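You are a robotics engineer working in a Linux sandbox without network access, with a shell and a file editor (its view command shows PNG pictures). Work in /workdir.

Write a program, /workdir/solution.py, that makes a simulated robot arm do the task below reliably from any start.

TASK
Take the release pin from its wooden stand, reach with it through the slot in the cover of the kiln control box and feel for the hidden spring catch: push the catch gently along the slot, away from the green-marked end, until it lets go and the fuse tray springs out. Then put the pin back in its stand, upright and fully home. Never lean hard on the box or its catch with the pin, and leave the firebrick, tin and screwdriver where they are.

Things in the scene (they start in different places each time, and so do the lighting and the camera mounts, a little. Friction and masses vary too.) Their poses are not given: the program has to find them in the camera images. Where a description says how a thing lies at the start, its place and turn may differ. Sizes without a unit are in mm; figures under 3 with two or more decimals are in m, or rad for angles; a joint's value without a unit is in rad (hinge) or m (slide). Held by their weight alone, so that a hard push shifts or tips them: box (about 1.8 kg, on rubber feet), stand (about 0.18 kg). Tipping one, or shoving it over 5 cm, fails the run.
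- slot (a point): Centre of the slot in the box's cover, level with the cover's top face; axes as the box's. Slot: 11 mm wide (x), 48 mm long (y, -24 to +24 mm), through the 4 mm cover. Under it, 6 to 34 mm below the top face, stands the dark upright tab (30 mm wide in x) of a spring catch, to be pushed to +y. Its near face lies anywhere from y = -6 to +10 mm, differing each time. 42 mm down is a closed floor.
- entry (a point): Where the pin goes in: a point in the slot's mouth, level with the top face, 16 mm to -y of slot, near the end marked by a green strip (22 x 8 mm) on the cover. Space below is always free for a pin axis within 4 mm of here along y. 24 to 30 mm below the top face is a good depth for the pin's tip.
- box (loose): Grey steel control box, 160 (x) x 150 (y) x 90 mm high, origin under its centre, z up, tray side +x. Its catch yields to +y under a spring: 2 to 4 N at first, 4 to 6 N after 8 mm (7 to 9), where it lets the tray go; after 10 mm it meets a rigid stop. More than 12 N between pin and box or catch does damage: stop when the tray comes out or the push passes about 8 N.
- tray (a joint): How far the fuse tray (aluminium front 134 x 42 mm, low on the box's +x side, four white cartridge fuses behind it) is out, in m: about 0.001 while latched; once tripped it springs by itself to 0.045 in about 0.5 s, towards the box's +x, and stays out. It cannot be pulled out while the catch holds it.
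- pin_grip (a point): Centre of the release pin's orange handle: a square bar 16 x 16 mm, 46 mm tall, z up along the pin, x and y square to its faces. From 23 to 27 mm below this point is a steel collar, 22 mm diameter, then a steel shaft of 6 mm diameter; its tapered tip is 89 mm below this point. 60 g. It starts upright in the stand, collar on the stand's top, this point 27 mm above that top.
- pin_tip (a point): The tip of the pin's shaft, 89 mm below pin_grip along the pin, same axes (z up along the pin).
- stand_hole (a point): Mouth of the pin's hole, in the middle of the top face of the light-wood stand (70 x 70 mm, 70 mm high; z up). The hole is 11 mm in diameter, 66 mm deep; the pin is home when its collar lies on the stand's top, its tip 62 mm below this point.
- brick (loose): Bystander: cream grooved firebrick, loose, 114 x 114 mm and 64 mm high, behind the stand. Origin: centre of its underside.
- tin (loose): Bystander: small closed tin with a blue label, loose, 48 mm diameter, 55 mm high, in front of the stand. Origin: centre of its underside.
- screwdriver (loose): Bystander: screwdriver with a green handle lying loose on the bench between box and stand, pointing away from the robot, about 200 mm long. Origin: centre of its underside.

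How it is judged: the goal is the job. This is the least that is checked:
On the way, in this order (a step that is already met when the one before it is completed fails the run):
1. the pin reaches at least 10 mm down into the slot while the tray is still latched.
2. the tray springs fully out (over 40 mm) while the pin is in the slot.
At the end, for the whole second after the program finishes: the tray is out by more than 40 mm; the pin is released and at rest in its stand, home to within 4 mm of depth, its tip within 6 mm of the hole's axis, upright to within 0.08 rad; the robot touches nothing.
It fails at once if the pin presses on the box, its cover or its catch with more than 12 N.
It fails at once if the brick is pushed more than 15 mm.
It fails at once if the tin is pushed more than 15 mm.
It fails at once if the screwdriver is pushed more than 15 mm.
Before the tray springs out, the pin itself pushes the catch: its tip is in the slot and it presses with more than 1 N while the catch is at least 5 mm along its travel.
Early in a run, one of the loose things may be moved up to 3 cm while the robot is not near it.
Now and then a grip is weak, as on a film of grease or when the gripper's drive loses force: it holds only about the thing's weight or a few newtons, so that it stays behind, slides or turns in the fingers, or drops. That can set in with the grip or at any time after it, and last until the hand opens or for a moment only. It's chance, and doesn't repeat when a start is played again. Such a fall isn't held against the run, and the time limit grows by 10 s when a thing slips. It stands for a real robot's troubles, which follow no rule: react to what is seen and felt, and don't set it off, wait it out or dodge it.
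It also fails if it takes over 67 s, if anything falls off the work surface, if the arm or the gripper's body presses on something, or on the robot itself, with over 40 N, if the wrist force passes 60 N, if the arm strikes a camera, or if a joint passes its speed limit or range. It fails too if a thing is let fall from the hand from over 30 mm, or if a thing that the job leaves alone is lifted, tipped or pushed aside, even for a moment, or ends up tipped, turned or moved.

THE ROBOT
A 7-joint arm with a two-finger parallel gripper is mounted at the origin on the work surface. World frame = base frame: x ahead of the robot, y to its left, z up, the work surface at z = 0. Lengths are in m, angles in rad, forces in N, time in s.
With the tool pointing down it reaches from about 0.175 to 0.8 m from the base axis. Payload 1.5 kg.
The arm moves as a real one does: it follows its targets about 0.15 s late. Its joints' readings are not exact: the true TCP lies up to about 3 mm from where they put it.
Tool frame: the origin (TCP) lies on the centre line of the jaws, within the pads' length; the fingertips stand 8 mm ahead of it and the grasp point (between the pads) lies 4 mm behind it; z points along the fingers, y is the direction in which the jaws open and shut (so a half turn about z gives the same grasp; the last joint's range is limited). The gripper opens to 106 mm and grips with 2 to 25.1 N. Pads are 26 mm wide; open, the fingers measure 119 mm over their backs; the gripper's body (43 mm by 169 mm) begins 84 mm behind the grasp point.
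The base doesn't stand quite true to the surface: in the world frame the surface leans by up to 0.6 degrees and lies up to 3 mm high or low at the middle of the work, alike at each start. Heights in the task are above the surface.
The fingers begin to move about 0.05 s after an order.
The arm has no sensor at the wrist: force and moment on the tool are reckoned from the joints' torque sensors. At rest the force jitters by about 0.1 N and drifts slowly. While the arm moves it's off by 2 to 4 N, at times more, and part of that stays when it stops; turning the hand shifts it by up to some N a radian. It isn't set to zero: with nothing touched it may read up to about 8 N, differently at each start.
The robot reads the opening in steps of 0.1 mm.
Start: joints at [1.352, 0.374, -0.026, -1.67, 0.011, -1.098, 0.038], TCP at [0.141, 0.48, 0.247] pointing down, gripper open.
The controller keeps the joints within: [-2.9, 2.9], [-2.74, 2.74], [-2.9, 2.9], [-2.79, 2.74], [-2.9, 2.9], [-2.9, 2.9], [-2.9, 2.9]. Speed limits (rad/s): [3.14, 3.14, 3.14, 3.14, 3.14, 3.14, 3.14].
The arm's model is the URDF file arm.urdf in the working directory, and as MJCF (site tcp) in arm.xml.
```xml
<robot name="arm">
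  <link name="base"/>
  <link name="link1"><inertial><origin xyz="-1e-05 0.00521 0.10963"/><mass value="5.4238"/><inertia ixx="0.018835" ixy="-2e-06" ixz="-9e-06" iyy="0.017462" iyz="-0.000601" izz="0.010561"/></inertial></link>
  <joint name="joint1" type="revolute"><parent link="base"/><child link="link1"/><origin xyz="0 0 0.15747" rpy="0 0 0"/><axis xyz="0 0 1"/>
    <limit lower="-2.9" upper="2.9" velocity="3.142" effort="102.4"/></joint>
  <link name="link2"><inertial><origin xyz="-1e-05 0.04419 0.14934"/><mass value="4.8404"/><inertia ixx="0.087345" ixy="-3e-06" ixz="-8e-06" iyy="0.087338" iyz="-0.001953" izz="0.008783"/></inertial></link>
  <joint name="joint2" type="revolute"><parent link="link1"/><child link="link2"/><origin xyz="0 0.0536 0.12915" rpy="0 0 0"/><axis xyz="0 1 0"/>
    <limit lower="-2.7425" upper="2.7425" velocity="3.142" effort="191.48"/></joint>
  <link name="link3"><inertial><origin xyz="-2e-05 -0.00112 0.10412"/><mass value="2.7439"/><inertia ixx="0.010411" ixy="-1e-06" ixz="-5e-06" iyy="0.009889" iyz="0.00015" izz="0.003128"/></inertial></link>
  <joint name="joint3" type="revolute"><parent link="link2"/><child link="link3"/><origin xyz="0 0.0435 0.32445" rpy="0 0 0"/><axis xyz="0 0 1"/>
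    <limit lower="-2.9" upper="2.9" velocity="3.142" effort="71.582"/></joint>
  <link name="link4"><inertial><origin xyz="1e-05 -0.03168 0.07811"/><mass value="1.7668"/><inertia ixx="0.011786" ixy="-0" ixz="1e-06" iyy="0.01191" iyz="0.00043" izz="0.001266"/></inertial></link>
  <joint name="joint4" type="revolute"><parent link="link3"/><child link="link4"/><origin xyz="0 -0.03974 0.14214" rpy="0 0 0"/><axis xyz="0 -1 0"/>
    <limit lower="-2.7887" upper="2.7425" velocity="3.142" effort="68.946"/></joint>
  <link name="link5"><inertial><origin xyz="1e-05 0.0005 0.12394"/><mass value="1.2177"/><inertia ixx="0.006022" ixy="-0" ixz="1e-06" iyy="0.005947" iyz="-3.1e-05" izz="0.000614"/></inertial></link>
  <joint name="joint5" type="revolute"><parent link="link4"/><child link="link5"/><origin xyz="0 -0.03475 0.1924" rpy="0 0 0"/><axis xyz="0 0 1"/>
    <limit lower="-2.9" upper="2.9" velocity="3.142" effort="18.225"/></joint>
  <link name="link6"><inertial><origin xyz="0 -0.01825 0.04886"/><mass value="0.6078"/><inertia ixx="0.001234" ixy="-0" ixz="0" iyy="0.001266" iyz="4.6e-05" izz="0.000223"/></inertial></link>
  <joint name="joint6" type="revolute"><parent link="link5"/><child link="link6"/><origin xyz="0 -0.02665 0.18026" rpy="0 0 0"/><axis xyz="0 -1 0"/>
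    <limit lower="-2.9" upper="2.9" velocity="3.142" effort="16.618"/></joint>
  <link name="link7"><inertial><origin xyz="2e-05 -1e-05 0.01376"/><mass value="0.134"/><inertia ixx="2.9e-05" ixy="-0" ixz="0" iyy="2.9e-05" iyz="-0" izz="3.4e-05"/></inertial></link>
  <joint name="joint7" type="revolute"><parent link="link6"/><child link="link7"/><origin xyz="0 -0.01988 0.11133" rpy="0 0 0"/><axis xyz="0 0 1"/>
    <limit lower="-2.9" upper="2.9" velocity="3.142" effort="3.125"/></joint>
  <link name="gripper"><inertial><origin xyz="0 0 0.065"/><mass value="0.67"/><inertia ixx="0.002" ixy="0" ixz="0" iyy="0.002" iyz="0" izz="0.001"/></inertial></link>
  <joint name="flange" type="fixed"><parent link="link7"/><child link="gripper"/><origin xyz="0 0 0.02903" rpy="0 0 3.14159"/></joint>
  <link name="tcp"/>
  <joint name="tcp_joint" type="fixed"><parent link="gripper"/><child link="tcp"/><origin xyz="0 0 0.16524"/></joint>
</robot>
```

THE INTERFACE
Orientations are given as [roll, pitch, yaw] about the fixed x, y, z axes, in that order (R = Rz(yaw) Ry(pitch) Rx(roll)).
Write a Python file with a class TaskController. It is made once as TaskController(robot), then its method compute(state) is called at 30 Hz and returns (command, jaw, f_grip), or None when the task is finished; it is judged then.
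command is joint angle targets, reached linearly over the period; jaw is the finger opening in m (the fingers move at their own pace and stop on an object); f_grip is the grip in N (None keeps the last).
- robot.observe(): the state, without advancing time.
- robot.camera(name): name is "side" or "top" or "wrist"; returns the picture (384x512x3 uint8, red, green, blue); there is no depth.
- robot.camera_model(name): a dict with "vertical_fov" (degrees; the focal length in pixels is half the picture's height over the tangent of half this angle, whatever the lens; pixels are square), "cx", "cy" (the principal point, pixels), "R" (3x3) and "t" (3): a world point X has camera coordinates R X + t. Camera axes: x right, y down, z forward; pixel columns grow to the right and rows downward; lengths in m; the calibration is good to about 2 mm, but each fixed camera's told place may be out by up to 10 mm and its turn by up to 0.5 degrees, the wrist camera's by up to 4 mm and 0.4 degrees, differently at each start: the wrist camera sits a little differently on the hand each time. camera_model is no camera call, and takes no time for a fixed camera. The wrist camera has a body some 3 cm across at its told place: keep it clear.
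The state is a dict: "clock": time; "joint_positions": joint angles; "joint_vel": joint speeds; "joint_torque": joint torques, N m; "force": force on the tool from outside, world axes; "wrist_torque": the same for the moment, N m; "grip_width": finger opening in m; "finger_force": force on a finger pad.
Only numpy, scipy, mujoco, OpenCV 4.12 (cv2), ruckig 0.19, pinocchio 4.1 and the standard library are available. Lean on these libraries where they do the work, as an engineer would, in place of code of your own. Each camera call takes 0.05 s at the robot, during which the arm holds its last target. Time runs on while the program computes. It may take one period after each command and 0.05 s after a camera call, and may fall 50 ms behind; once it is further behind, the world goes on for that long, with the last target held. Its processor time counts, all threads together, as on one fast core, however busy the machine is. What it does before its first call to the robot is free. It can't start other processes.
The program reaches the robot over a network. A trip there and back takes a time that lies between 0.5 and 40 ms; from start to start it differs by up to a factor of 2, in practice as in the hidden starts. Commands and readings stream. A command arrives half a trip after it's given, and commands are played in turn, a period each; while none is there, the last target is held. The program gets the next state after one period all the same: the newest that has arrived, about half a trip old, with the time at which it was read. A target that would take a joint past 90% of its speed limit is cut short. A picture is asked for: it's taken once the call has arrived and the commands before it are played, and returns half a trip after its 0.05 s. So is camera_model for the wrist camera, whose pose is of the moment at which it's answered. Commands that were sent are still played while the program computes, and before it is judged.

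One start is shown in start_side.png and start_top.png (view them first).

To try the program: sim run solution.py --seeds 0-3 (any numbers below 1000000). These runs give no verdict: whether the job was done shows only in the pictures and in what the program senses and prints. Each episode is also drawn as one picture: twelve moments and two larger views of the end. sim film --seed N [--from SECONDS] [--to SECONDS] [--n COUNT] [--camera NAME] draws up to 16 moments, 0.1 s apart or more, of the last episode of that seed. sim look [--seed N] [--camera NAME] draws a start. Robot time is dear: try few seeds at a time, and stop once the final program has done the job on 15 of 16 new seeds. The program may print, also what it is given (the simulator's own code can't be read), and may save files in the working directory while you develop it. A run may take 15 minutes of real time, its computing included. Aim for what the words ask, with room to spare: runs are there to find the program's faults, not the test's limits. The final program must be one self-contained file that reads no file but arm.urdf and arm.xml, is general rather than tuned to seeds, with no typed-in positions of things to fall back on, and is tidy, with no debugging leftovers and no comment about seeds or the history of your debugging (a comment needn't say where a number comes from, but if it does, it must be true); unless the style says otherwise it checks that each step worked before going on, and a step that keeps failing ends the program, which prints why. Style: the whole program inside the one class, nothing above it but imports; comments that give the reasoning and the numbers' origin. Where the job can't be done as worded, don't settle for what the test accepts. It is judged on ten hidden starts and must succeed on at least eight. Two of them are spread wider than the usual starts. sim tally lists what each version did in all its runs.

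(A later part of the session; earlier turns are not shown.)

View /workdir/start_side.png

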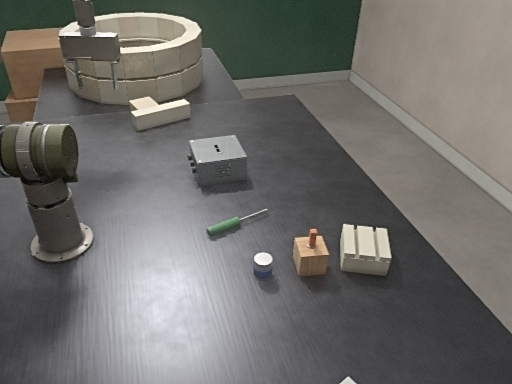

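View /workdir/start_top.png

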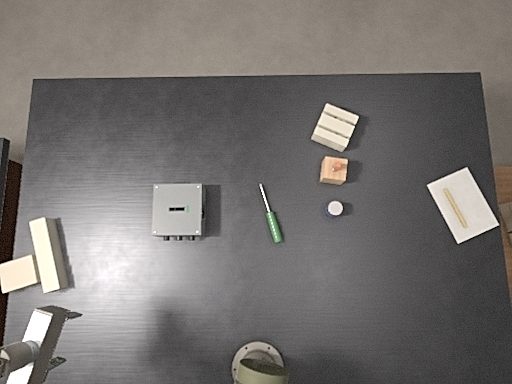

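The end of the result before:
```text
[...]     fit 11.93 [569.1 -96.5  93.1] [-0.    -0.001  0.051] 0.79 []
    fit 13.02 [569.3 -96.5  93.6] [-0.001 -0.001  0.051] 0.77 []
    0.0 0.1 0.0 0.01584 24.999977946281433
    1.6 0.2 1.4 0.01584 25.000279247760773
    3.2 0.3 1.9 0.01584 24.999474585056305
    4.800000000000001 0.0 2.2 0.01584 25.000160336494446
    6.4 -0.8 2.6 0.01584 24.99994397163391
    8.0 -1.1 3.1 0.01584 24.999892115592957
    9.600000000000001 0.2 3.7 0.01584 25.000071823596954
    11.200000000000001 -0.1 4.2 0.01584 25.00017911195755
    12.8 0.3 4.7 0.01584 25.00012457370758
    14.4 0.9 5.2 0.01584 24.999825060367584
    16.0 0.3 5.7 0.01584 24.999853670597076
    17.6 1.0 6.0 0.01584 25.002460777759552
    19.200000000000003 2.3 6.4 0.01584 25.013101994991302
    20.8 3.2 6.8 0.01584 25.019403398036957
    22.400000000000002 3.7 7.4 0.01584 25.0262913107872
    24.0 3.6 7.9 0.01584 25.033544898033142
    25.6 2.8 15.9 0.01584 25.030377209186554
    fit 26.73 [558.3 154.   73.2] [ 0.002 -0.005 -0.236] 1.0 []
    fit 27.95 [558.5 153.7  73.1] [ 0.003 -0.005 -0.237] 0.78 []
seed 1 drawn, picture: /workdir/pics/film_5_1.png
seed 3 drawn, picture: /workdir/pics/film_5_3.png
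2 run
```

```bash
cd /workdir; cat > dev/show.py <<'E'
import pickle,cv2,numpy as np,sys
log,shots,keep,cams=pickle.load(open('dev/log_%s.pkl'%sys.argv[1],'rb'))
print(len(shots),[round(s['st']['clock'],1) for s in shots])
idx=[int(i) for i in sys.argv[2].split(',')]
w=[]
for i in idx:
    a=shots[i]['img'][...,::-1].copy()
    if len(sys.argv)>3: a=cv2.resize(a[150:342,128:384],None,fx=2,fy=2,interpolation=cv2.INTER_CUBIC)
    cv2.putText(a,'%d %.1f'%(i,shots[i]['st']['clock']),(5,20),0,.6,(0,255,255)); w.append(a)
while len(w)%3: w.append(0*w[0])
cv2.imwrite('m.png',np.vstack([np.hstack(w[i:i+3]) for i in range(0,len(w),3)]))
E
python dev/show.py 46411 3,4,5,6,7,8,9,10,35,-5,-3,-2
```

View /workdir/m.png

View /workdir/pics/film_5_1.png

```text
51 [0.1, 2.5, 4.4, 5.6, 6.5, 7.4, 8.2, 9.2, 11.3, 12.6, 15.4, 15.6, 15.8, 16.1, 16.3, 16.5, 16.8, 17.0, 17.2, 17.4, 17.7, 17.9, 18.1, 18.4, 18.6, 18.8, 19.1, 19.3, 19.5, 19.7, 20.0, 20.2, 20.4, 20.6, 20.9, 21.1, 21.3, 21.6, 21.8, 22.0, 22.2, 22.5, 22.7, 22.9, 23.2, 23.4, 23.8, 24.9, 27.5, 28.9, 32.7]
```

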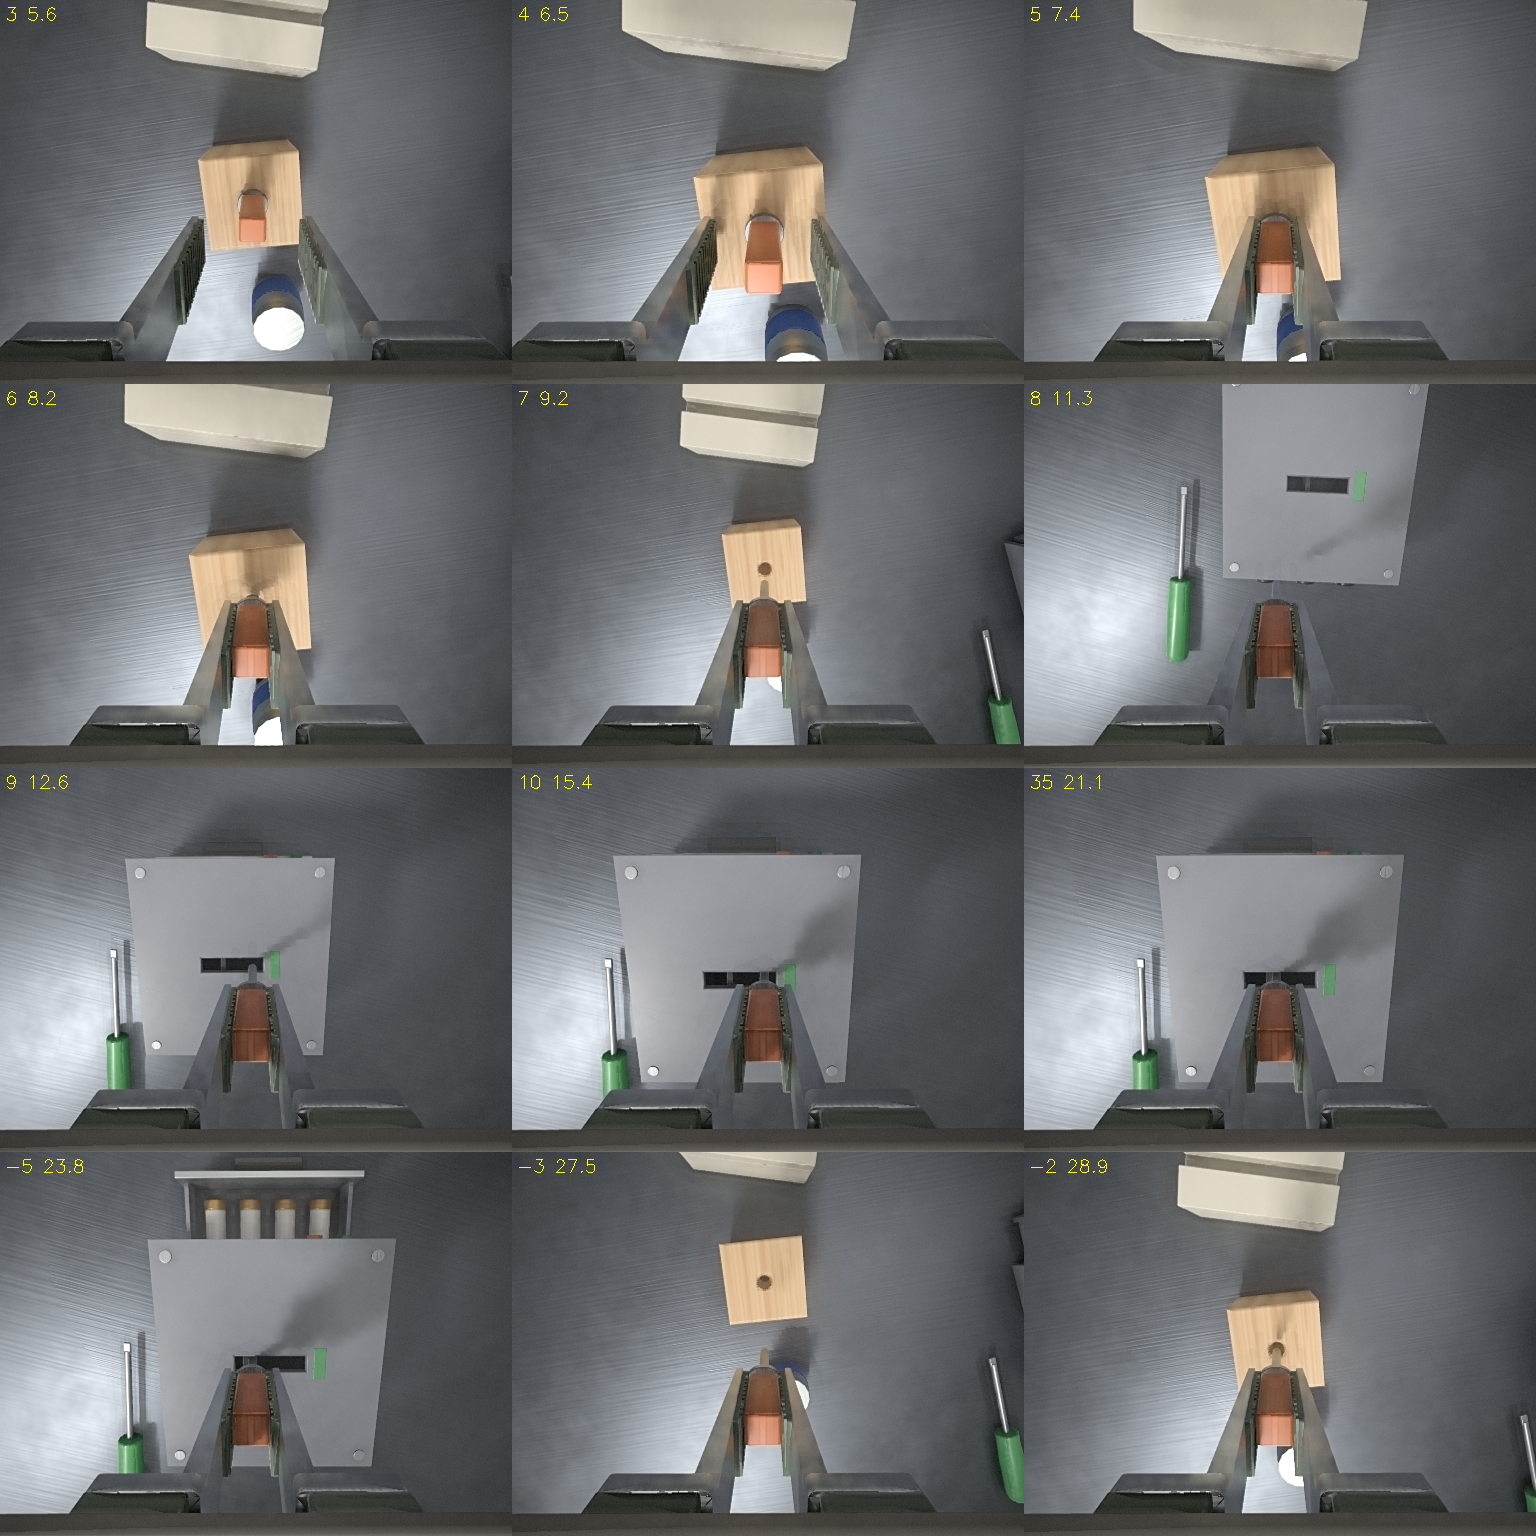

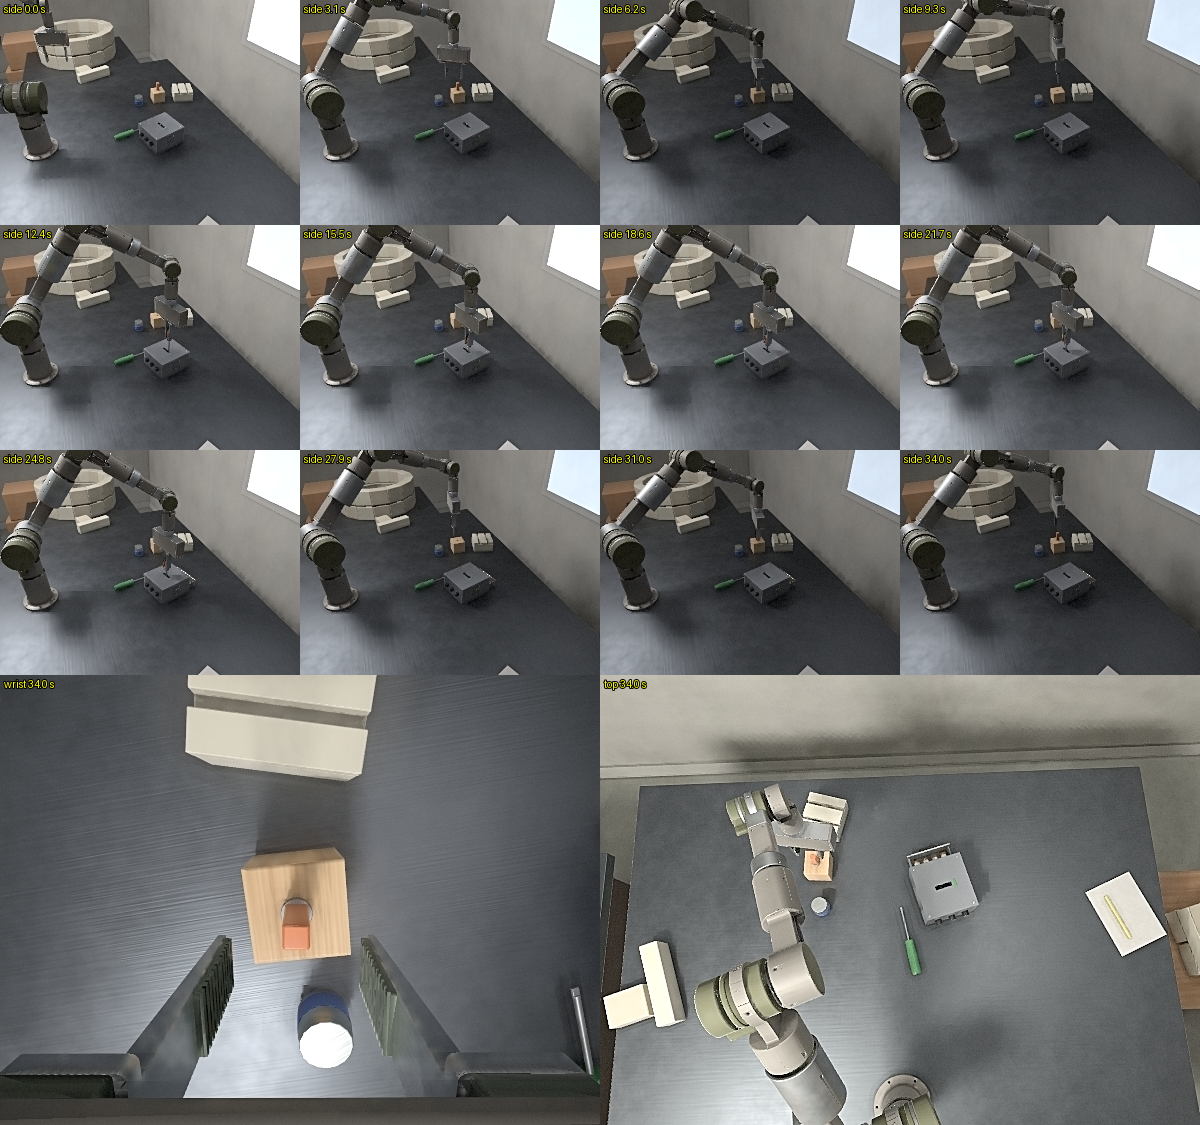

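```bash
cd /workdir; cat > dev/f.py <<'E'
import pickle,sys,numpy as np,mujoco
np.set_printoptions(precision=2,suppress=True,linewidth=180)
m=mujoco.MjModel.from_xml_path('arm.xml'); d=mujoco.MjData(m)
def jac(q):
    d.qpos[:]=q; mujoco.mj_forward(m,d); J=np.zeros((6,7)); mujoco.mj_jacSite(m,d,J[:3],J[3:],0); return J,d.qfrc_bias.copy(),d.site_xpos[0].copy(),d.site_xmat[0].reshape(3,3).copy()
log,_=pickle.load(open('dev/data_255080.pkl','rb'))
S=[l[1] for l in log if l[0]=='slow'][60:330]
a=[];b=[]
for s in S:
    J,g,p,R=jac(s['joint_positions']); a.append(s['joint_torque']-g); b.append(J.T@np.r_[s['force'],s['wrist_torque']])
a=np.array(a);b=np.array(b); print(a.std(0),b.std(0),(a+b).std(0), np.diff(a,axis=0).std(0))
for id,t0,t1 in (('46411',12.5,25),('35679',13,24)):
    log=pickle.load(open('dev/log_%s.pkl'%id,'rb'))[0]
    L=[l for l in log if t0<l[0]['clock']<t1]; base=None
    for k,(s,q,_) in enumerate(L):
        pc=jac(q)[2]
        J,g,p,R=jac(s['joint_positions']); t=J.T@np.r_[s['force'],s['wrist_torque']]
        if base is None: base=(t,s['force'],p,R)
        r=R[:,2]*.065; Jc=J[:3]+np.cross(J[3:].T,r).T
        W=1/(b.std(0)+.01); F=np.linalg.lstsq((Jc*W).T,(t-base[0])*W,rcond=None)[0]
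        one=[((u@Jc*W)@((t-base[0])*W))/((u@Jc*W)**2).sum() for u in R.T]
        if k%6==0 or (id=='46411' and 23<s['clock']<24.2): print('%.2f'%s['clock'],(pc-base[2])@base[3]*1e3,(p-base[2])@base[3]*1e3,(s['force']-base[1])@R,F@R,np.array(one),t-base[0])
E
python dev/f.py
cat > dev/h.py <<'E'
import pickle,sys,numpy as np,cv2
sys.path.insert(0,'dev'); from nom import TaskController as C
np.set_printoptions(precision=2,suppress=True,linewidth=180)
for id in ('46411','35679'):
    log,shots,keep,cams=pickle.load(open('dev/log_%s.pkl'%id,'rb'))
    class R: observe=lambda:log[0][0]
    c=C(R); c.__dict__.update(keep)
    for i in [4,5,6,7,8,9,10,20,35,-5,-4,-3,-2]:
        v=dict(image=shots[i]['img'].astype(np.float32),tool=np.eye(4),K=c.K)
        c.fit([v],c.pin_shape,c.frame((0,0,-.009),(np.pi,0,0)),(.005,.001,.01,.003,.2,.003))if 0 else 0
        import io,contextlib
        with contextlib.redirect_stdout(io.StringIO()): p,s=c.fit([v],c.pin_shape,c.frame((0,0,-.009),(np.pi,0,0)),(.005,.001,.01,.003,.2,.003))
        print(i,p[:3,3]*1e3,p[:2,2]*100,c.apply(p,[0,0,-.089])*1e3,round(s,2))
E
python dev/h.py
```

```text
[1.04 2.4  0.61 1.52 0.23 0.27 0.06] [0.42 0.63 0.38 0.32 0.2  0.14 0.05] [1.24 2.68 0.78 1.37 0.33 0.26 0.05] [0.19 0.41 0.09 0.19 0.05 0.05 0.04]
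12.63 [-0.08  0.15  0.46] [0. 0. 0.] [0. 0. 0.] [0. 0. 0.] [0. 0. 0.] [0. 0. 0. 0. 0. 0. 0.]
12.83 [-0.08  0.15  3.46] [-0.01  0.25 -0.04] [-0.01  0.03 -0.04] [-0.01  0.03 -0.04] [ 0.    0.04 -0.06] [-0.02 -0.03 -0.03  0.02 -0.01  0.    0.  ]
13.03 [-0.08  0.16  6.46] [0.43 0.57 2.41] [ 0.07  0.54 -0.54] [ 0.14  0.56 -0.51] [ 0.27  0.68 -1.01] [-0.32 -0.4  -0.31  0.37 -0.12  0.15  0.05]
13.23 [-0.08  0.16  9.46] [0.04 0.42 6.  ] [-0.42 -0.13 -0.46] [-0.29 -0.07 -0.41] [-0.23 -0.02 -0.16] [-0.06 -0.24 -0.13 -0.04 -0.02 -0.1  -0.  ]
13.43 [-0.08  0.16 12.46] [-0.1   0.38  9.17] [ 0.46 -0.29 -1.05] [ 0.64 -0.21 -0.97] [ 0.77  0.06 -1.27] [ 0.32 -0.73  0.22  0.55  0.12  0.18 -0.03]
13.63 [-0.08  0.16 15.46] [-0.14  0.36 12.23] [ 0.62 -0.41 -0.55] [ 0.71 -0.37 -0.46] [ 0.75 -0.2  -0.69] [ 0.45 -0.39  0.38  0.39  0.17  0.17 -0.05]
13.83 [-0.08  0.16 18.46] [-0.07  0.21 15.24] [ 1.31 -1.22  0.5 ] [ 1.18 -1.27  0.59] [ 0.97 -1.25  0.68] [ 1.16  0.31  1.13  0.08  0.47  0.15 -0.13]
14.03 [-0.08  0.16 21.46] [-0.05  0.15 18.25] [ 0.72 -1.7   0.8 ] [ 0.58 -1.76  0.91] [ 0.27 -1.88  1.78] [ 1.26  0.65  1.2  -0.44  0.53 -0.13 -0.15]
14.23 [-0.08  0.17 24.46] [-0.04  0.14 21.25] [ 1.35 -2.05  0.53] [ 1.24 -2.09  0.65] [ 0.93 -2.07  1.3 ] [ 1.68  0.41  1.59 -0.12  0.67  0.02 -0.19]
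14.43 [-0.08  0.17 27.46] [-0.1   0.22 24.24] [ 0.07 -2.07  1.19] [-0.05 -2.12  1.34] [-0.47 -2.39  2.94] [ 1.28  1.05  1.18 -0.99  0.56 -0.4  -0.16]
14.63 [-0.08  0.17 30.46] [-0.11  0.24 27.24] [ 0.4  -2.62  1.18] [ 0.28 -2.67  1.35] [-0.2  -2.9   3.13] [ 1.72  1.06  1.6  -0.97  0.72 -0.4  -0.22]
14.83 [-0.08  0.17 33.46] [-0.12  0.26 30.24] [ 0.68 -2.56  0.93] [ 0.58 -2.58  1.11] [ 0.15 -2.74  2.62] [ 1.76  0.84  1.63 -0.73  0.73 -0.28 -0.21]
15.03 [-0.08  0.17 35.46] [-0.13  0.26 33.24] [ 0.03 -2.22  0.9 ] [-0.03 -2.25  1.13] [-0.44 -2.48  2.84] [ 1.35  0.92  1.22 -0.96  0.6  -0.42 -0.17]
15.23 [-0.08  0.17 35.46] [-0.24  0.2  35.39] [-0.44 -1.6   0.89] [-0.48 -1.64  1.15] [-0.83 -1.93  2.73] [ 0.82  0.95  0.72 -1.03  0.42 -0.45 -0.11]
15.53 [-0.08 -0.83 35.47] [-0.06  0.29 35.36] [-0.37 -1.53  1.04] [-0.45 -1.6   1.29] [-0.82 -1.91  2.83] [ 0.8   1.04  0.72 -1.05  0.42 -0.43 -0.1 ]
15.92 [-0.08 -2.03 35.47] [-0.27 -1.33 36.21] [-1.43 -1.97  1.64] [-1.51 -2.05  1.9 ] [-2.03 -2.63  4.57] [ 0.73  1.64  0.62 -1.9   0.43 -0.86 -0.11]
16.21 [-0.08 -3.23 35.47] [-0.07 -2.23 35.62] [-1.9  -1.26  1.11] [-1.87 -1.32  1.38] [-2.23 -1.84  3.77] [ 0.16  1.29  0.04 -1.74  0.21 -0.84 -0.05]
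16.61 [-0.08 -4.43 35.47] [-0.05 -3.75 35.48] [-2.13 -1.38  0.88] [-2.04 -1.42  1.16] [-2.37 -1.92  3.76] [ 0.17  1.17  0.   -1.8   0.22 -0.91 -0.05]
16.90 [-0.07 -5.63 35.47] [ 0.   -4.69 35.46] [-2.17 -1.47  0.8 ] [-2.07 -1.51  1.08] [-2.4  -1.99  3.78] [ 0.21  1.14  0.03 -1.81  0.23 -0.93 -0.06]
17.28 [-0.07 -6.83 35.48] [-0.03 -6.14 35.49] [-2.22 -1.6   0.24] [-2.01 -1.6   0.53] [-2.27 -1.97  3.26] [ 0.29  0.77  0.04 -1.65  0.25 -0.92 -0.06]
17.58 [-0.07 -8.03 35.48] [ 0.03 -7.12 35.47] [-1.94 -1.45  0.53] [-1.83 -1.5   0.82] [-2.12 -1.9   3.33] [ 0.3   0.92  0.1  -1.61  0.25 -0.85 -0.07]
17.98 [-0.07 -9.23 35.48] [-0.   -8.57 35.5 ] [-2.1  -2.37  0.57] [-1.95 -2.41  0.85] [-2.34 -2.84  4.14] [ 0.82  1.04  0.55 -1.92  0.44 -1.05 -0.14]
18.27 [ -0.07 -10.43  35.48] [ 0.06 -9.56 35.48] [-2.08 -1.46  0.16] [-1.89 -1.51  0.46] [-2.13 -1.85  3.04] [ 0.28  0.69  0.03 -1.55  0.25 -0.87 -0.06]
18.66 [ -0.07 -11.63  35.48] [  0.03 -11.04  35.51] [-2.15 -1.24 -0.03] [-1.94 -1.3   0.27] [-2.12 -1.61  2.73] [ 0.14  0.56 -0.11 -1.46  0.19 -0.84 -0.04]
18.96 [ -0.07 -12.83  35.48] [  0.07 -11.98  35.49] [-1.97 -0.45 -0.11] [-1.78 -0.54  0.2 ] [-1.87 -0.81  1.97] [-0.27  0.41 -0.48 -1.16  0.04 -0.65  0.01]
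19.34 [ -0.07 -14.03  35.49] [ -0.06 -13.3   35.49] [-1.57 -0.24  0.12] [-1.45 -0.39  0.43] [-1.56 -0.67  1.84] [-0.26  0.49 -0.42 -1.01  0.05 -0.53  0.02]
19.63 [ -0.07 -15.23  35.49] [ -0.01 -14.24  35.47] [-1.5   0.17  0.33] [-1.44 -0.02  0.64] [-1.55 -0.34  1.77] [-0.49  0.6  -0.59 -0.97 -0.02 -0.46  0.06]
20.03 [ -0.07 -16.43  35.49] [ -0.03 -15.74  35.49] [-1.95  0.6   0.55] [-1.95  0.36  0.86] [-2.05 -0.07  2.11] [-0.88  0.8  -0.96 -1.2  -0.15 -0.56  0.1 ]
20.32 [ -0.07 -17.63  35.49] [ -0.05 -16.57  35.46] [-2.1   0.64  1.16] [-2.18  0.36  1.47] [-2.38 -0.22  2.9 ] [-0.94  1.23 -0.98 -1.5  -0.15 -0.64  0.11]
20.71 [ -0.07 -18.83  35.49] [ -0.09 -18.03  35.49] [-2.17  1.34  0.38] [-2.12  1.08  0.72] [-2.13  0.65  1.58] [-1.38  0.66 -1.44 -1.08 -0.32 -0.49  0.16]
21.01 [ -0.07 -20.03  35.5 ] [ -0.1  -18.5   35.39] [-2.15  1.98  0.72] [-2.11  1.87  1.05] [-2.09  1.38  1.31] [-1.71  0.78 -1.79 -0.99 -0.57 -0.35  0.17]
21.40 [ -0.07 -21.23  35.5 ] [ -0.18 -19.19  35.24] [-1.86  3.73  1.  ] [-1.62  4.06  1.33] [-1.41  3.58 -0.41] [-2.56  0.6  -2.7  -0.35 -1.2   0.2   0.19]
21.69 [ -0.07 -22.43  35.5 ] [ -0.18 -20.59  35.26] [-1.65  3.86  0.49] [-1.32  4.33  0.82] [-1.    3.99 -1.34] [-2.55  0.19 -2.77  0.   -1.29  0.35  0.18]
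22.08 [ -0.07 -23.63  35.5 ] [ -0.2  -22.23  35.28] [-1.04  3.89  0.31] [-0.7   4.47  0.64] [-0.34  4.25 -2.11] [-2.34 -0.05 -2.61  0.39 -1.33  0.57  0.14]
22.38 [ -0.07 -24.83  35.5 ] [ -0.17 -23.35  35.31] [-1.05  4.21 -0.46] [-0.66  4.85 -0.13] [-0.13  4.79 -3.19] [-2.49 -0.56 -2.85  0.73 -1.48  0.65  0.12]
22.77 [ -0.07 -26.03  35.51] [ -0.15 -24.84  35.34] [-0.82  4.12 -1.09] [-0.43  4.88 -0.77] [ 0.22  4.98 -4.04] [-2.33 -0.99 -2.82  1.04 -1.56  0.73  0.09]
23.02 [ -0.06 -27.03  35.51] [ -0.13 -25.84  35.38] [-1.05  3.6  -1.69] [-0.56  4.48 -1.37] [ 0.14  4.67 -4.23] [-2.05 -1.31 -2.68  1.03 -1.54  0.62  0.02]
23.06 [ -0.06 -27.23  35.51] [ -0.14 -25.9   35.4 ] [-1.06  3.49 -1.72] [-0.53  4.38 -1.4 ] [ 0.16  4.59 -4.21] [-1.99 -1.33 -2.62  1.02 -1.52  0.62  0.01]
23.19 [ -0.06 -27.43  35.51] [ -0.14 -26.42  35.42] [-0.82  3.47 -1.67] [-0.3   4.4  -1.35] [ 0.39  4.62 -4.35] [-1.89 -1.34 -2.53  1.12 -1.52  0.69 -0.  ]
23.23 [ -0.06 -27.63  35.51] [ -0.15 -26.59  35.43] [-0.33  3.92 -1.44] [ 0.04  4.73 -1.13] [ 0.72  4.96 -4.65] [-2.   -1.26 -2.56  1.34 -1.56  0.85  0.01]
23.26 [ -0.06 -27.83  35.51] [ -0.17 -27.01  35.52] [-0.62  3.15 -1.47] [-0.19  3.91 -1.15] [ 0.41  4.11 -3.88] [-1.68 -1.17 -2.25  1.03 -1.32  0.64  0.02]
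23.29 [ -0.06 -27.83  35.51] [ -0.14 -27.27  35.61] [-0.63  3.28 -1.76] [-0.19  4.07 -1.43] [ 0.48  4.32 -4.29] [-1.74 -1.36 -2.34  1.15 -1.39  0.67  0.  ]
23.43 [ -0.06 -27.83  35.51] [ -0.13 -27.78  35.66] [-0.63  3.47 -1.3 ] [-0.21  4.28 -0.98] [ 0.41  4.44 -3.97] [-1.85 -1.1  -2.42  1.05 -1.43  0.7   0.02]
23.46 [ -0.06 -27.83  35.51] [ -0.13 -27.89  35.66] [-0.69  3.38 -1.26] [-0.25  4.2  -0.94] [ 0.35  4.35 -3.84] [-1.81 -1.07 -2.39  0.99 -1.42  0.67  0.01]
23.49 [ -0.06 -27.83  35.51] [ -0.03 -27.99  35.65] [-0.67  3.31 -1.19] [-0.21  4.15 -0.86] [ 0.38  4.29 -3.76] [-1.76 -1.03 -2.34  0.97 -1.4   0.68  0.01]
23.52 [ -0.06 -27.83  35.51] [ -0.05 -28.04  35.66] [-0.71  3.2  -1.36] [-0.23  4.03 -1.04] [ 0.37  4.2  -3.83] [-1.7  -1.12 -2.29  0.98 -1.39  0.65 -0.01]
23.56 [ -0.06 -27.83  35.51] [ -0.04 -28.05  35.65] [-0.63  3.1  -1.07] [-0.17  3.92 -0.75] [ 0.37  4.05 -3.5 ] [-1.62 -0.95 -2.2   0.9  -1.34  0.65 -0.01]
23.59 [ -0.06 -27.83  35.51] [ -0.05 -28.02  35.66] [-0.59  3.1  -1.16] [-0.09  3.93 -0.84] [ 0.46  4.08 -3.66] [-1.6  -1.03 -2.18  0.97 -1.34  0.68 -0.02]
23.62 [ -0.06 -27.83  35.51] [ -0.05 -28.01  35.65] [-0.59  3.17 -1.15] [-0.13  3.99 -0.83] [ 0.43  4.13 -3.66] [-1.64 -1.01 -2.21  0.96 -1.37  0.67 -0.02]
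23.66 [ -0.06 -27.83  35.51] [ -0.05 -28.02  35.65] [-0.6   3.21 -1.05] [-0.12  4.04 -0.73] [ 0.43  4.17 -3.62] [-1.67 -0.97 -2.24  0.95 -1.37  0.69 -0.01]
23.69 [ -0.06 -27.55  35.51] [ -0.05 -28.03  35.65] [-0.48  3.15 -1.  ] [-0.03  3.98 -0.69] [ 0.51  4.11 -3.6 ] [-1.6  -0.94 -2.16  0.97 -1.34  0.71 -0.02]
23.82 [ -0.05 -26.1   35.51] [ -0.05 -28.03  35.64] [-0.51  3.18 -0.99] [-0.02  4.02 -0.66] [ 0.52  4.15 -3.61] [-1.64 -0.94 -2.19  0.97 -1.34  0.72 -0.01]
23.85 [ -0.04 -23.42  35.5 ] [ -0.05 -28.03  35.65] [-0.45  3.28 -0.96] [ 0.02  4.11 -0.64] [ 0.57  4.24 -3.69] [-1.66 -0.94 -2.21  1.01 -1.37  0.75 -0.02]
23.88 [ -0.05 -20.25  35.5 ] [ -0.05 -28.05  35.65] [-0.5   3.17 -0.88] [-0.04  4.   -0.56] [ 0.48  4.11 -3.48] [-1.63 -0.87 -2.18  0.93 -1.34  0.71 -0.01]
23.92 [ -0.06 -17.57  35.49] [ -0.05 -28.04  35.65] [-0.51  3.2  -0.84] [-0.06  4.01 -0.53] [ 0.45  4.11 -3.44] [-1.63 -0.84 -2.18  0.91 -1.35  0.7  -0.02]
23.95 [ -0.07 -16.11  35.49] [ -0.05 -28.04  35.65] [-0.43  3.1  -0.88] [ 0.01  3.93 -0.57] [ 0.52  4.05 -3.48] [-1.56 -0.87 -2.12  0.94 -1.33  0.71 -0.02]
23.98 [ -0.07 -15.83  35.49] [ -0.05 -28.02  35.63] [-0.53  2.45 -0.41] [-0.06  3.28 -0.09] [ 0.31  3.29 -2.47] [-1.22 -0.53 -1.76  0.6  -1.14  0.58 -0.04]
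24.02 [ -0.07 -15.83  35.49] [ -0.04 -27.51  35.54] [-1.01  1.84  0.18] [-0.59  2.56  0.5 ] [-0.4   2.38 -0.93] [-1.07 -0.   -1.54 -0.01 -0.93  0.29 -0.01]
24.05 [ -0.07 -15.83  35.49] [  0.06 -26.05  35.47] [-1.36  2.04  0.66] [-1.23  2.52  0.95] [-1.12  2.16  0.06] [-1.33  0.48 -1.71 -0.44 -0.93  0.05  0.03]
24.08 [ -0.07 -15.83  35.49] [  0.03 -23.82  35.5 ] [-1.25  2.2   0.48] [-1.24  2.47  0.78] [-1.1   2.15 -0.08] [-1.42  0.41 -1.71 -0.36 -0.86  0.04  0.06]
24.12 [ -0.07 -15.83  35.49] [ -0.03 -21.39  35.51] [-0.52  1.54 -0.12] [-0.35  1.77  0.18] [-0.19  1.69 -0.86] [-0.8  -0.08 -1.09  0.11 -0.59  0.22 -0.02]
24.15 [ -0.07 -15.83  35.49] [ -0.12 -19.57  35.59] [-1.35  0.82 -0.67] [-0.95  1.13 -0.35] [-0.78  1.07 -0.44] [-0.63 -0.28 -1.01 -0.23 -0.51 -0.08 -0.07]
24.18 [ -0.07 -15.83  35.49] [ -0.19 -18.69  35.73] [-1.34  0.44 -1.2 ] [-0.89  0.78 -0.88] [-0.66  0.84 -0.77] [-0.42 -0.6  -0.87 -0.12 -0.42 -0.12 -0.07]
24.35 [ -0.07 -15.83  35.49] [  0.02 -18.21  35.96] [-1.51 -0.76 -0.78] [-1.23 -0.69 -0.47] [-1.23 -0.76  1.  ] [ 0.16 -0.1  -0.21 -0.75  0.01 -0.5  -0.07]
24.55 [ -0.07 -15.83  35.49] [  0.29 -17.89  35.85] [-1.11 -1.55 -0.29] [-0.93 -1.66  0.02] [-1.1  -1.79  1.97] [ 0.7   0.24  0.43 -0.95  0.37 -0.57 -0.09]
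24.75 [ -0.07 -15.83  35.49] [  0.13 -16.89  35.67] [-0.83 -1.84 -0.41] [-0.63 -1.93 -0.11] [-0.82 -1.99  1.82] [ 0.95  0.14  0.67 -0.83  0.46 -0.53 -0.12]
13.05 [0.2  0.3  0.62] [0. 0. 0.] [0. 0. 0.] [0. 0. 0.] [0. 0. 0.] [0. 0. 0. 0. 0. 0. 0.]
13.25 [0.2  0.3  3.62] [0.06 0.01 0.54] [-0.21  0.3  -0.22] [-0.2   0.31 -0.22] [-0.15  0.33 -0.19] [-0.22 -0.11 -0.24 -0.01 -0.1  -0.05  0.02]
13.45 [0.2  0.3  6.62] [1.15 0.29 2.89] [ 0.   -0.   -0.07] [ 0.01 -0.02 -0.07] [ 0.03 -0.   -0.07] [ 0.01 -0.04  0.01  0.03  0.    0.   -0.  ]
13.65 [0.2  0.3  9.62] [0.5  0.3  6.35] [ 1.37 -0.73 -0.15] [ 1.42 -0.74 -0.16] [ 1.42 -0.64 -1.09] [ 0.64 -0.32  0.71  0.75  0.29  0.44 -0.03]
13.85 [ 0.2   0.31 12.62] [0.33 0.28 9.47] [ 0.76 -0.17 -0.89] [ 0.87 -0.16 -0.9 ] [ 1.03  0.02 -1.62] [ 0.21 -0.69  0.19  0.74  0.06  0.3  -0.01]
14.05 [ 0.2   0.31 15.62] [ 0.27  0.28 12.51] [ 0.47 -0.95 -1.23] [ 0.61 -0.94 -1.26] [ 0.81 -0.72 -1.34] [ 0.64 -0.83  0.55  0.62  0.26  0.14 -0.04]
14.25 [ 0.2   0.31 18.62] [ 0.23  0.28 15.52] [ 0.58 -1.22 -1.09] [ 0.73 -1.22 -1.12] [ 0.88 -1.01 -1.17] [ 0.83 -0.77  0.75  0.61  0.35  0.16 -0.05]
14.45 [ 0.2   0.31 21.62] [ 0.22  0.3  18.53] [ 0.73 -0.17 -0.68] [ 0.82 -0.16 -0.71] [ 0.95 -0.   -1.41] [ 0.2  -0.57  0.19  0.66  0.07  0.28 -0.  ]
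14.65 [ 0.2   0.31 24.62] [ 0.22  0.31 21.53] [-0.98 -0.62 -0.45] [-0.91 -0.63 -0.49] [-0.85 -0.62  0.71] [ 0.22 -0.09  0.11 -0.43  0.14 -0.38 -0.01]
14.85 [ 0.19  0.31 27.62] [ 0.21  0.32 24.53] [-0.77 -0.35 -0.77] [-0.66 -0.35 -0.81] [-0.52 -0.27  0.  ] [ 0.09 -0.34 -0.03 -0.16  0.05 -0.27 -0.  ]
15.05 [ 0.19  0.31 30.62] [ 0.21  0.32 27.52] [-1.69  0.13 -0.26] [-1.62  0.11 -0.31] [-1.56  0.05  1.19] [-0.32  0.14 -0.45 -0.81 -0.1  -0.57  0.01]
15.25 [ 0.19  0.31 33.62] [ 0.21  0.32 30.52] [-0.79  0.36 -1.38] [-0.63  0.38 -1.42] [-0.35  0.55 -1.02] [-0.35 -0.73 -0.51  0.12 -0.16 -0.19  0.03]
15.45 [ 0.19  0.31 35.62] [ 0.2   0.33 33.52] [-0.28  1.17 -0.98] [-0.15  1.18 -1.03] [ 0.11  1.33 -1.53] [-0.75 -0.62 -0.83  0.37 -0.35  0.06  0.05]
15.65 [ 0.19  0.31 35.62] [ 0.1   0.31 35.54] [ 0.2   0.77 -1.08] [ 0.33  0.79 -1.14] [ 0.58  0.99 -1.89] [-0.44 -0.76 -0.51  0.63 -0.23  0.19  0.03]
15.94 [ 0.19 -0.69 35.62] [ 0.27  0.35 35.53] [ 0.64  0.98 -1.15] [ 0.78  0.98 -1.21] [ 1.06  1.22 -2.51] [-0.49 -0.91 -0.53  0.93 -0.26  0.37  0.03]
16.31 [ 0.19 -1.89 35.62] [ 0.   -0.78 35.94] [ 0.51  1.1  -1.25] [ 0.66  1.13 -1.31] [ 0.97  1.37 -2.57] [-0.59 -0.95 -0.66  0.9  -0.32  0.34  0.04]
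16.60 [ 0.19 -3.09 35.62] [ 0.06 -2.04 36.14] [ 0.08  1.05 -0.88] [ 0.19  1.08 -0.95] [ 0.42  1.23 -1.71] [-0.63 -0.63 -0.69  0.52 -0.31  0.17  0.05]
16.97 [ 0.19 -4.29 35.62] [ 0.17 -3.52 35.69] [-0.72  0.78 -1.01] [-0.6   0.79 -1.07] [-0.36  0.9  -0.91] [-0.58 -0.53 -0.7   0.07 -0.26 -0.14  0.04]
17.26 [ 0.19 -5.49 35.62] [ 0.21 -4.53 35.63] [ 0.13  0.47 -1.29] [ 0.27  0.48 -1.36] [ 0.55  0.7  -1.88] [-0.27 -0.86 -0.37  0.62 -0.15  0.14  0.02]
17.63 [ 0.19 -6.69 35.62] [ 0.21 -6.02 35.63] [ 0.01  0.12 -1.75] [ 0.2   0.14 -1.81] [ 0.55  0.42 -2.09] [-0.08 -1.12 -0.22  0.67 -0.07  0.09  0.01]
17.92 [ 0.19 -7.89 35.63] [ 0.23 -6.95 35.62] [ 0.43 -0.3  -1.76] [ 0.61 -0.28 -1.83] [ 0.94  0.03 -2.28] [ 0.24 -1.19  0.11  0.87  0.05  0.2  -0.01]
18.29 [ 0.19 -9.09 35.63] [ 0.22 -8.44 35.63] [ 0.96  0.53 -2.12] [ 1.17  0.57 -2.19] [ 1.61  0.97 -3.65] [-0.19 -1.55 -0.32  1.39 -0.17  0.48  0.02]
18.57 [  0.19 -10.29  35.63] [ 0.23 -9.37 35.63] [ 1.4   1.19 -1.77] [ 1.58  1.23 -1.84] [ 1.99  1.6  -4.05] [-0.52 -1.45 -0.58  1.59 -0.33  0.68  0.03]
18.95 [  0.19 -11.49  35.63] [  0.22 -10.81  35.64] [ 1.52  0.78 -1.58] [ 1.69  0.8  -1.65] [ 2.03  1.15 -3.75] [-0.26 -1.34 -0.3   1.55 -0.2   0.68  0.02]
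19.23 [  0.19 -12.69  35.63] [  0.24 -11.79  35.63] [ 0.98  1.06 -1.69] [ 1.17  1.11 -1.75] [ 1.55  1.43 -3.49] [-0.52 -1.31 -0.59  1.31 -0.3   0.52  0.04]
19.61 [  0.19 -13.89  35.63] [  0.21 -13.17  35.64] [ 0.86  1.52 -1.8 ] [ 1.04  1.57 -1.87] [ 1.47  1.9  -3.72] [-0.81 -1.37 -0.9   1.32 -0.44  0.51  0.05]
19.89 [  0.19 -15.09  35.63] [  0.23 -14.15  35.63] [ 1.49  1.26 -2.22] [ 1.71  1.31 -2.28] [ 2.2   1.74 -4.67] [-0.56 -1.74 -0.65  1.8  -0.36  0.73  0.04]
20.27 [  0.19 -16.29  35.63] [  0.22 -15.59  35.65] [ 0.46  1.29 -2.28] [ 0.67  1.35 -2.34] [ 1.17  1.73 -3.71] [-0.73 -1.56 -0.89  1.22 -0.41  0.36  0.05]
20.56 [  0.19 -17.49  35.63] [  0.17 -16.04  35.61] [ 0.36  1.38 -1.62] [ 0.57  1.57 -1.69] [ 0.95  1.85 -3.07] [-0.77 -1.17 -0.96  0.97 -0.52  0.34  0.03]
20.93 [  0.19 -18.69  35.64] [  0.11 -16.52  35.48] [ 0.76  3.02 -1.2 ] [ 1.08  3.61 -1.29] [ 1.48  3.86 -4.23] [-1.64 -1.11 -1.94  1.31 -1.22  0.69  0.03]
21.22 [  0.19 -19.89  35.64] [  0.1  -17.87  35.48] [ 0.38  3.3  -1.53] [ 0.78  4.   -1.61] [ 1.25  4.28 -4.44] [-1.86 -1.26 -2.24  1.25 -1.38  0.61  0.04]
21.58 [  0.19 -21.09  35.64] [  0.1  -19.63  35.49] [ 0.77  4.33 -1.66] [ 1.2   5.16 -1.75] [ 1.74  5.48 -5.58] [-2.4  -1.46 -2.83  1.62 -1.75  0.85  0.05]
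21.88 [  0.19 -22.29  35.64] [  0.13 -20.85  35.51] [ 0.99  4.3  -2.63] [ 1.44  5.21 -2.73] [ 2.17  5.68 -6.83] [-2.35 -2.07 -2.89  2.05 -1.83  0.94  0.04]
22.25 [  0.19 -23.49  35.64] [  0.14 -22.36  35.53] [ 0.98  4.59 -2.74] [ 1.37  5.59 -2.85] [ 2.14  6.07 -7.06] [-2.53 -2.11 -3.12  2.08 -1.98  0.94  0.04]
22.53 [  0.19 -24.69  35.64] [  0.16 -23.37  35.54] [ 0.76  4.75 -3.17] [ 1.16  5.82 -3.28] [ 2.02  6.34 -7.39] [-2.63 -2.32 -3.31  2.1  -2.1   0.88  0.03]
22.91 [  0.19 -25.29  35.64] [  0.17 -25.44  35.59] [ 0.89  3.95 -3.59] [ 1.16  4.91 -3.72] [ 2.06  5.49 -7.35] [-2.14 -2.5  -2.82  2.16 -1.84  0.79  0.01]
23.11 [  0.19 -25.29  35.64] [  0.24 -25.49  35.62] [ 1.2   4.17 -3.58] [ 1.53  5.14 -3.69] [ 2.43  5.74 -7.82] [-2.23 -2.58 -2.88  2.38 -1.89  0.95  0.01]
23.39 [  0.19 -13.57  35.63] [  0.26 -25.5   35.62] [ 1.29  4.05 -3.44] [ 1.6   5.03 -3.56] [ 2.48  5.62 -7.71] [-2.16 -2.52 -2.8   2.37 -1.86  0.97  0.01]
23.59 [  0.19 -13.29  35.63] [ -0.03 -16.81  35.8 ] [ 1.29  2.25 -1.62] [ 1.58  2.65 -1.71] [ 2.02  2.99 -4.66] [-1.12 -1.42 -1.33  1.64 -0.89  0.79 -0.  ]
23.79 [  0.19 -13.29  35.63] [  0.08 -15.79  36.09] [ 1.18  0.47 -1.68] [ 1.32  0.64 -1.76] [ 1.68  0.98 -3.42] [-0.12 -1.31 -0.26  1.35 -0.24  0.53 -0.01]
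23.99 [  0.19 -13.29  35.63] [  0.44 -15.51  35.98] [ 1.16 -0.22 -2.03] [ 1.38 -0.18 -2.09] [ 1.77  0.21 -3.38] [ 0.27 -1.52  0.17  1.4   0.04  0.49 -0.01]
4 [-2.6   0.2  -2.79] [-3.34 -0.03] [ 0.38  0.22 86.17] 0.94
5 [-1.42  0.01 -5.07] [-1.15 -0.01] [-0.4   0.01 83.92] 0.89
6 [-1.67  0.02 -4.42] [-2.17 -0.02] [ 0.26  0.04 84.56] 0.92
7 [-2.43 -0.08 -3.56] [-0.25  0.04] [-2.2  -0.11 85.44] 0.84
8 [-1.71 -0.08 -4.36] [-1.34  0.01] [-0.52 -0.09 84.63] 1.0
9 [-1.79 -0.08 -4.29] [-2.51  0.04] [ 0.45 -0.12 84.68] 0.98
10 [-1.71 -0.12 -4.2 ] [-2.03  0.05] [ 0.1  -0.17 84.78] 0.97
20 [-1.75 -0.12 -4.21] [-2.16  0.05] [ 0.17 -0.17 84.76] 1.0
35 [-1.81 -0.17 -4.16] [-1.75  0.03] [-0.25 -0.19 84.82] 0.98
-5 [-1.96 -0.05 -4.09] [-1.57  0.04] [-0.56 -0.08 84.9 ] 0.98
-4 [-1.5  -0.1  -4.74] [-1.5   0.02] [-0.16 -0.12 84.25] 0.98
-3 [-2.21 -0.07 -4.52] [ 1.37 -0.04] [-3.44 -0.03 84.47] 0.79
-2 [-2.23 -0.   -3.42] [-3.03  0.03] [ 0.46 -0.03 85.54] 0.85
4 [-2.5   0.68 -3.04] [-3.14  0.07] [ 0.29  0.62 85.92] 0.92
5 [-2.55  0.26 -4.06] [-3.51  0.12] [ 0.57  0.15 84.88] 0.8
6 [-3.28  0.27 -4.08] [-7.58  0.11] [ 3.47  0.17 84.67] 0.74
7 [-2.81  0.24 -3.18] [-2.92  0.04] [-0.22  0.2  85.78] 0.85
8 [-3.32  0.3  -2.17] [-3.72  0.09] [-0.    0.22 86.77] 0.94
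9 [-3.11  0.3  -2.73] [-3.12  0.13] [-0.34  0.18 86.22] 0.97
10 [-3.32  0.27 -2.14] [-3.14  0.13] [-0.53  0.16 86.81] 0.98
20 [-3.2   0.27 -2.3 ] [-2.68  0.11] [-0.82  0.17 86.66] 0.95
35 [-2.79  0.21 -3.01] [-2.06  0.06] [-0.96  0.16 85.97] 0.94
-5 [-3.48  0.27 -1.86] [-3.33  0.06] [-0.51  0.22 87.09] 0.97
-4 [-3.09  0.24 -2.52] [-2.9   0.12] [-0.5   0.13 86.45] 0.98
-3 [-2.57  0.19 -3.65] [-2.86  0.1 ] [-0.03  0.1  85.31] 0.84
-2 [-2.98  0.22 -2.78] [-3.7   0.04] [ 0.32  0.18 86.16] 0.82
```

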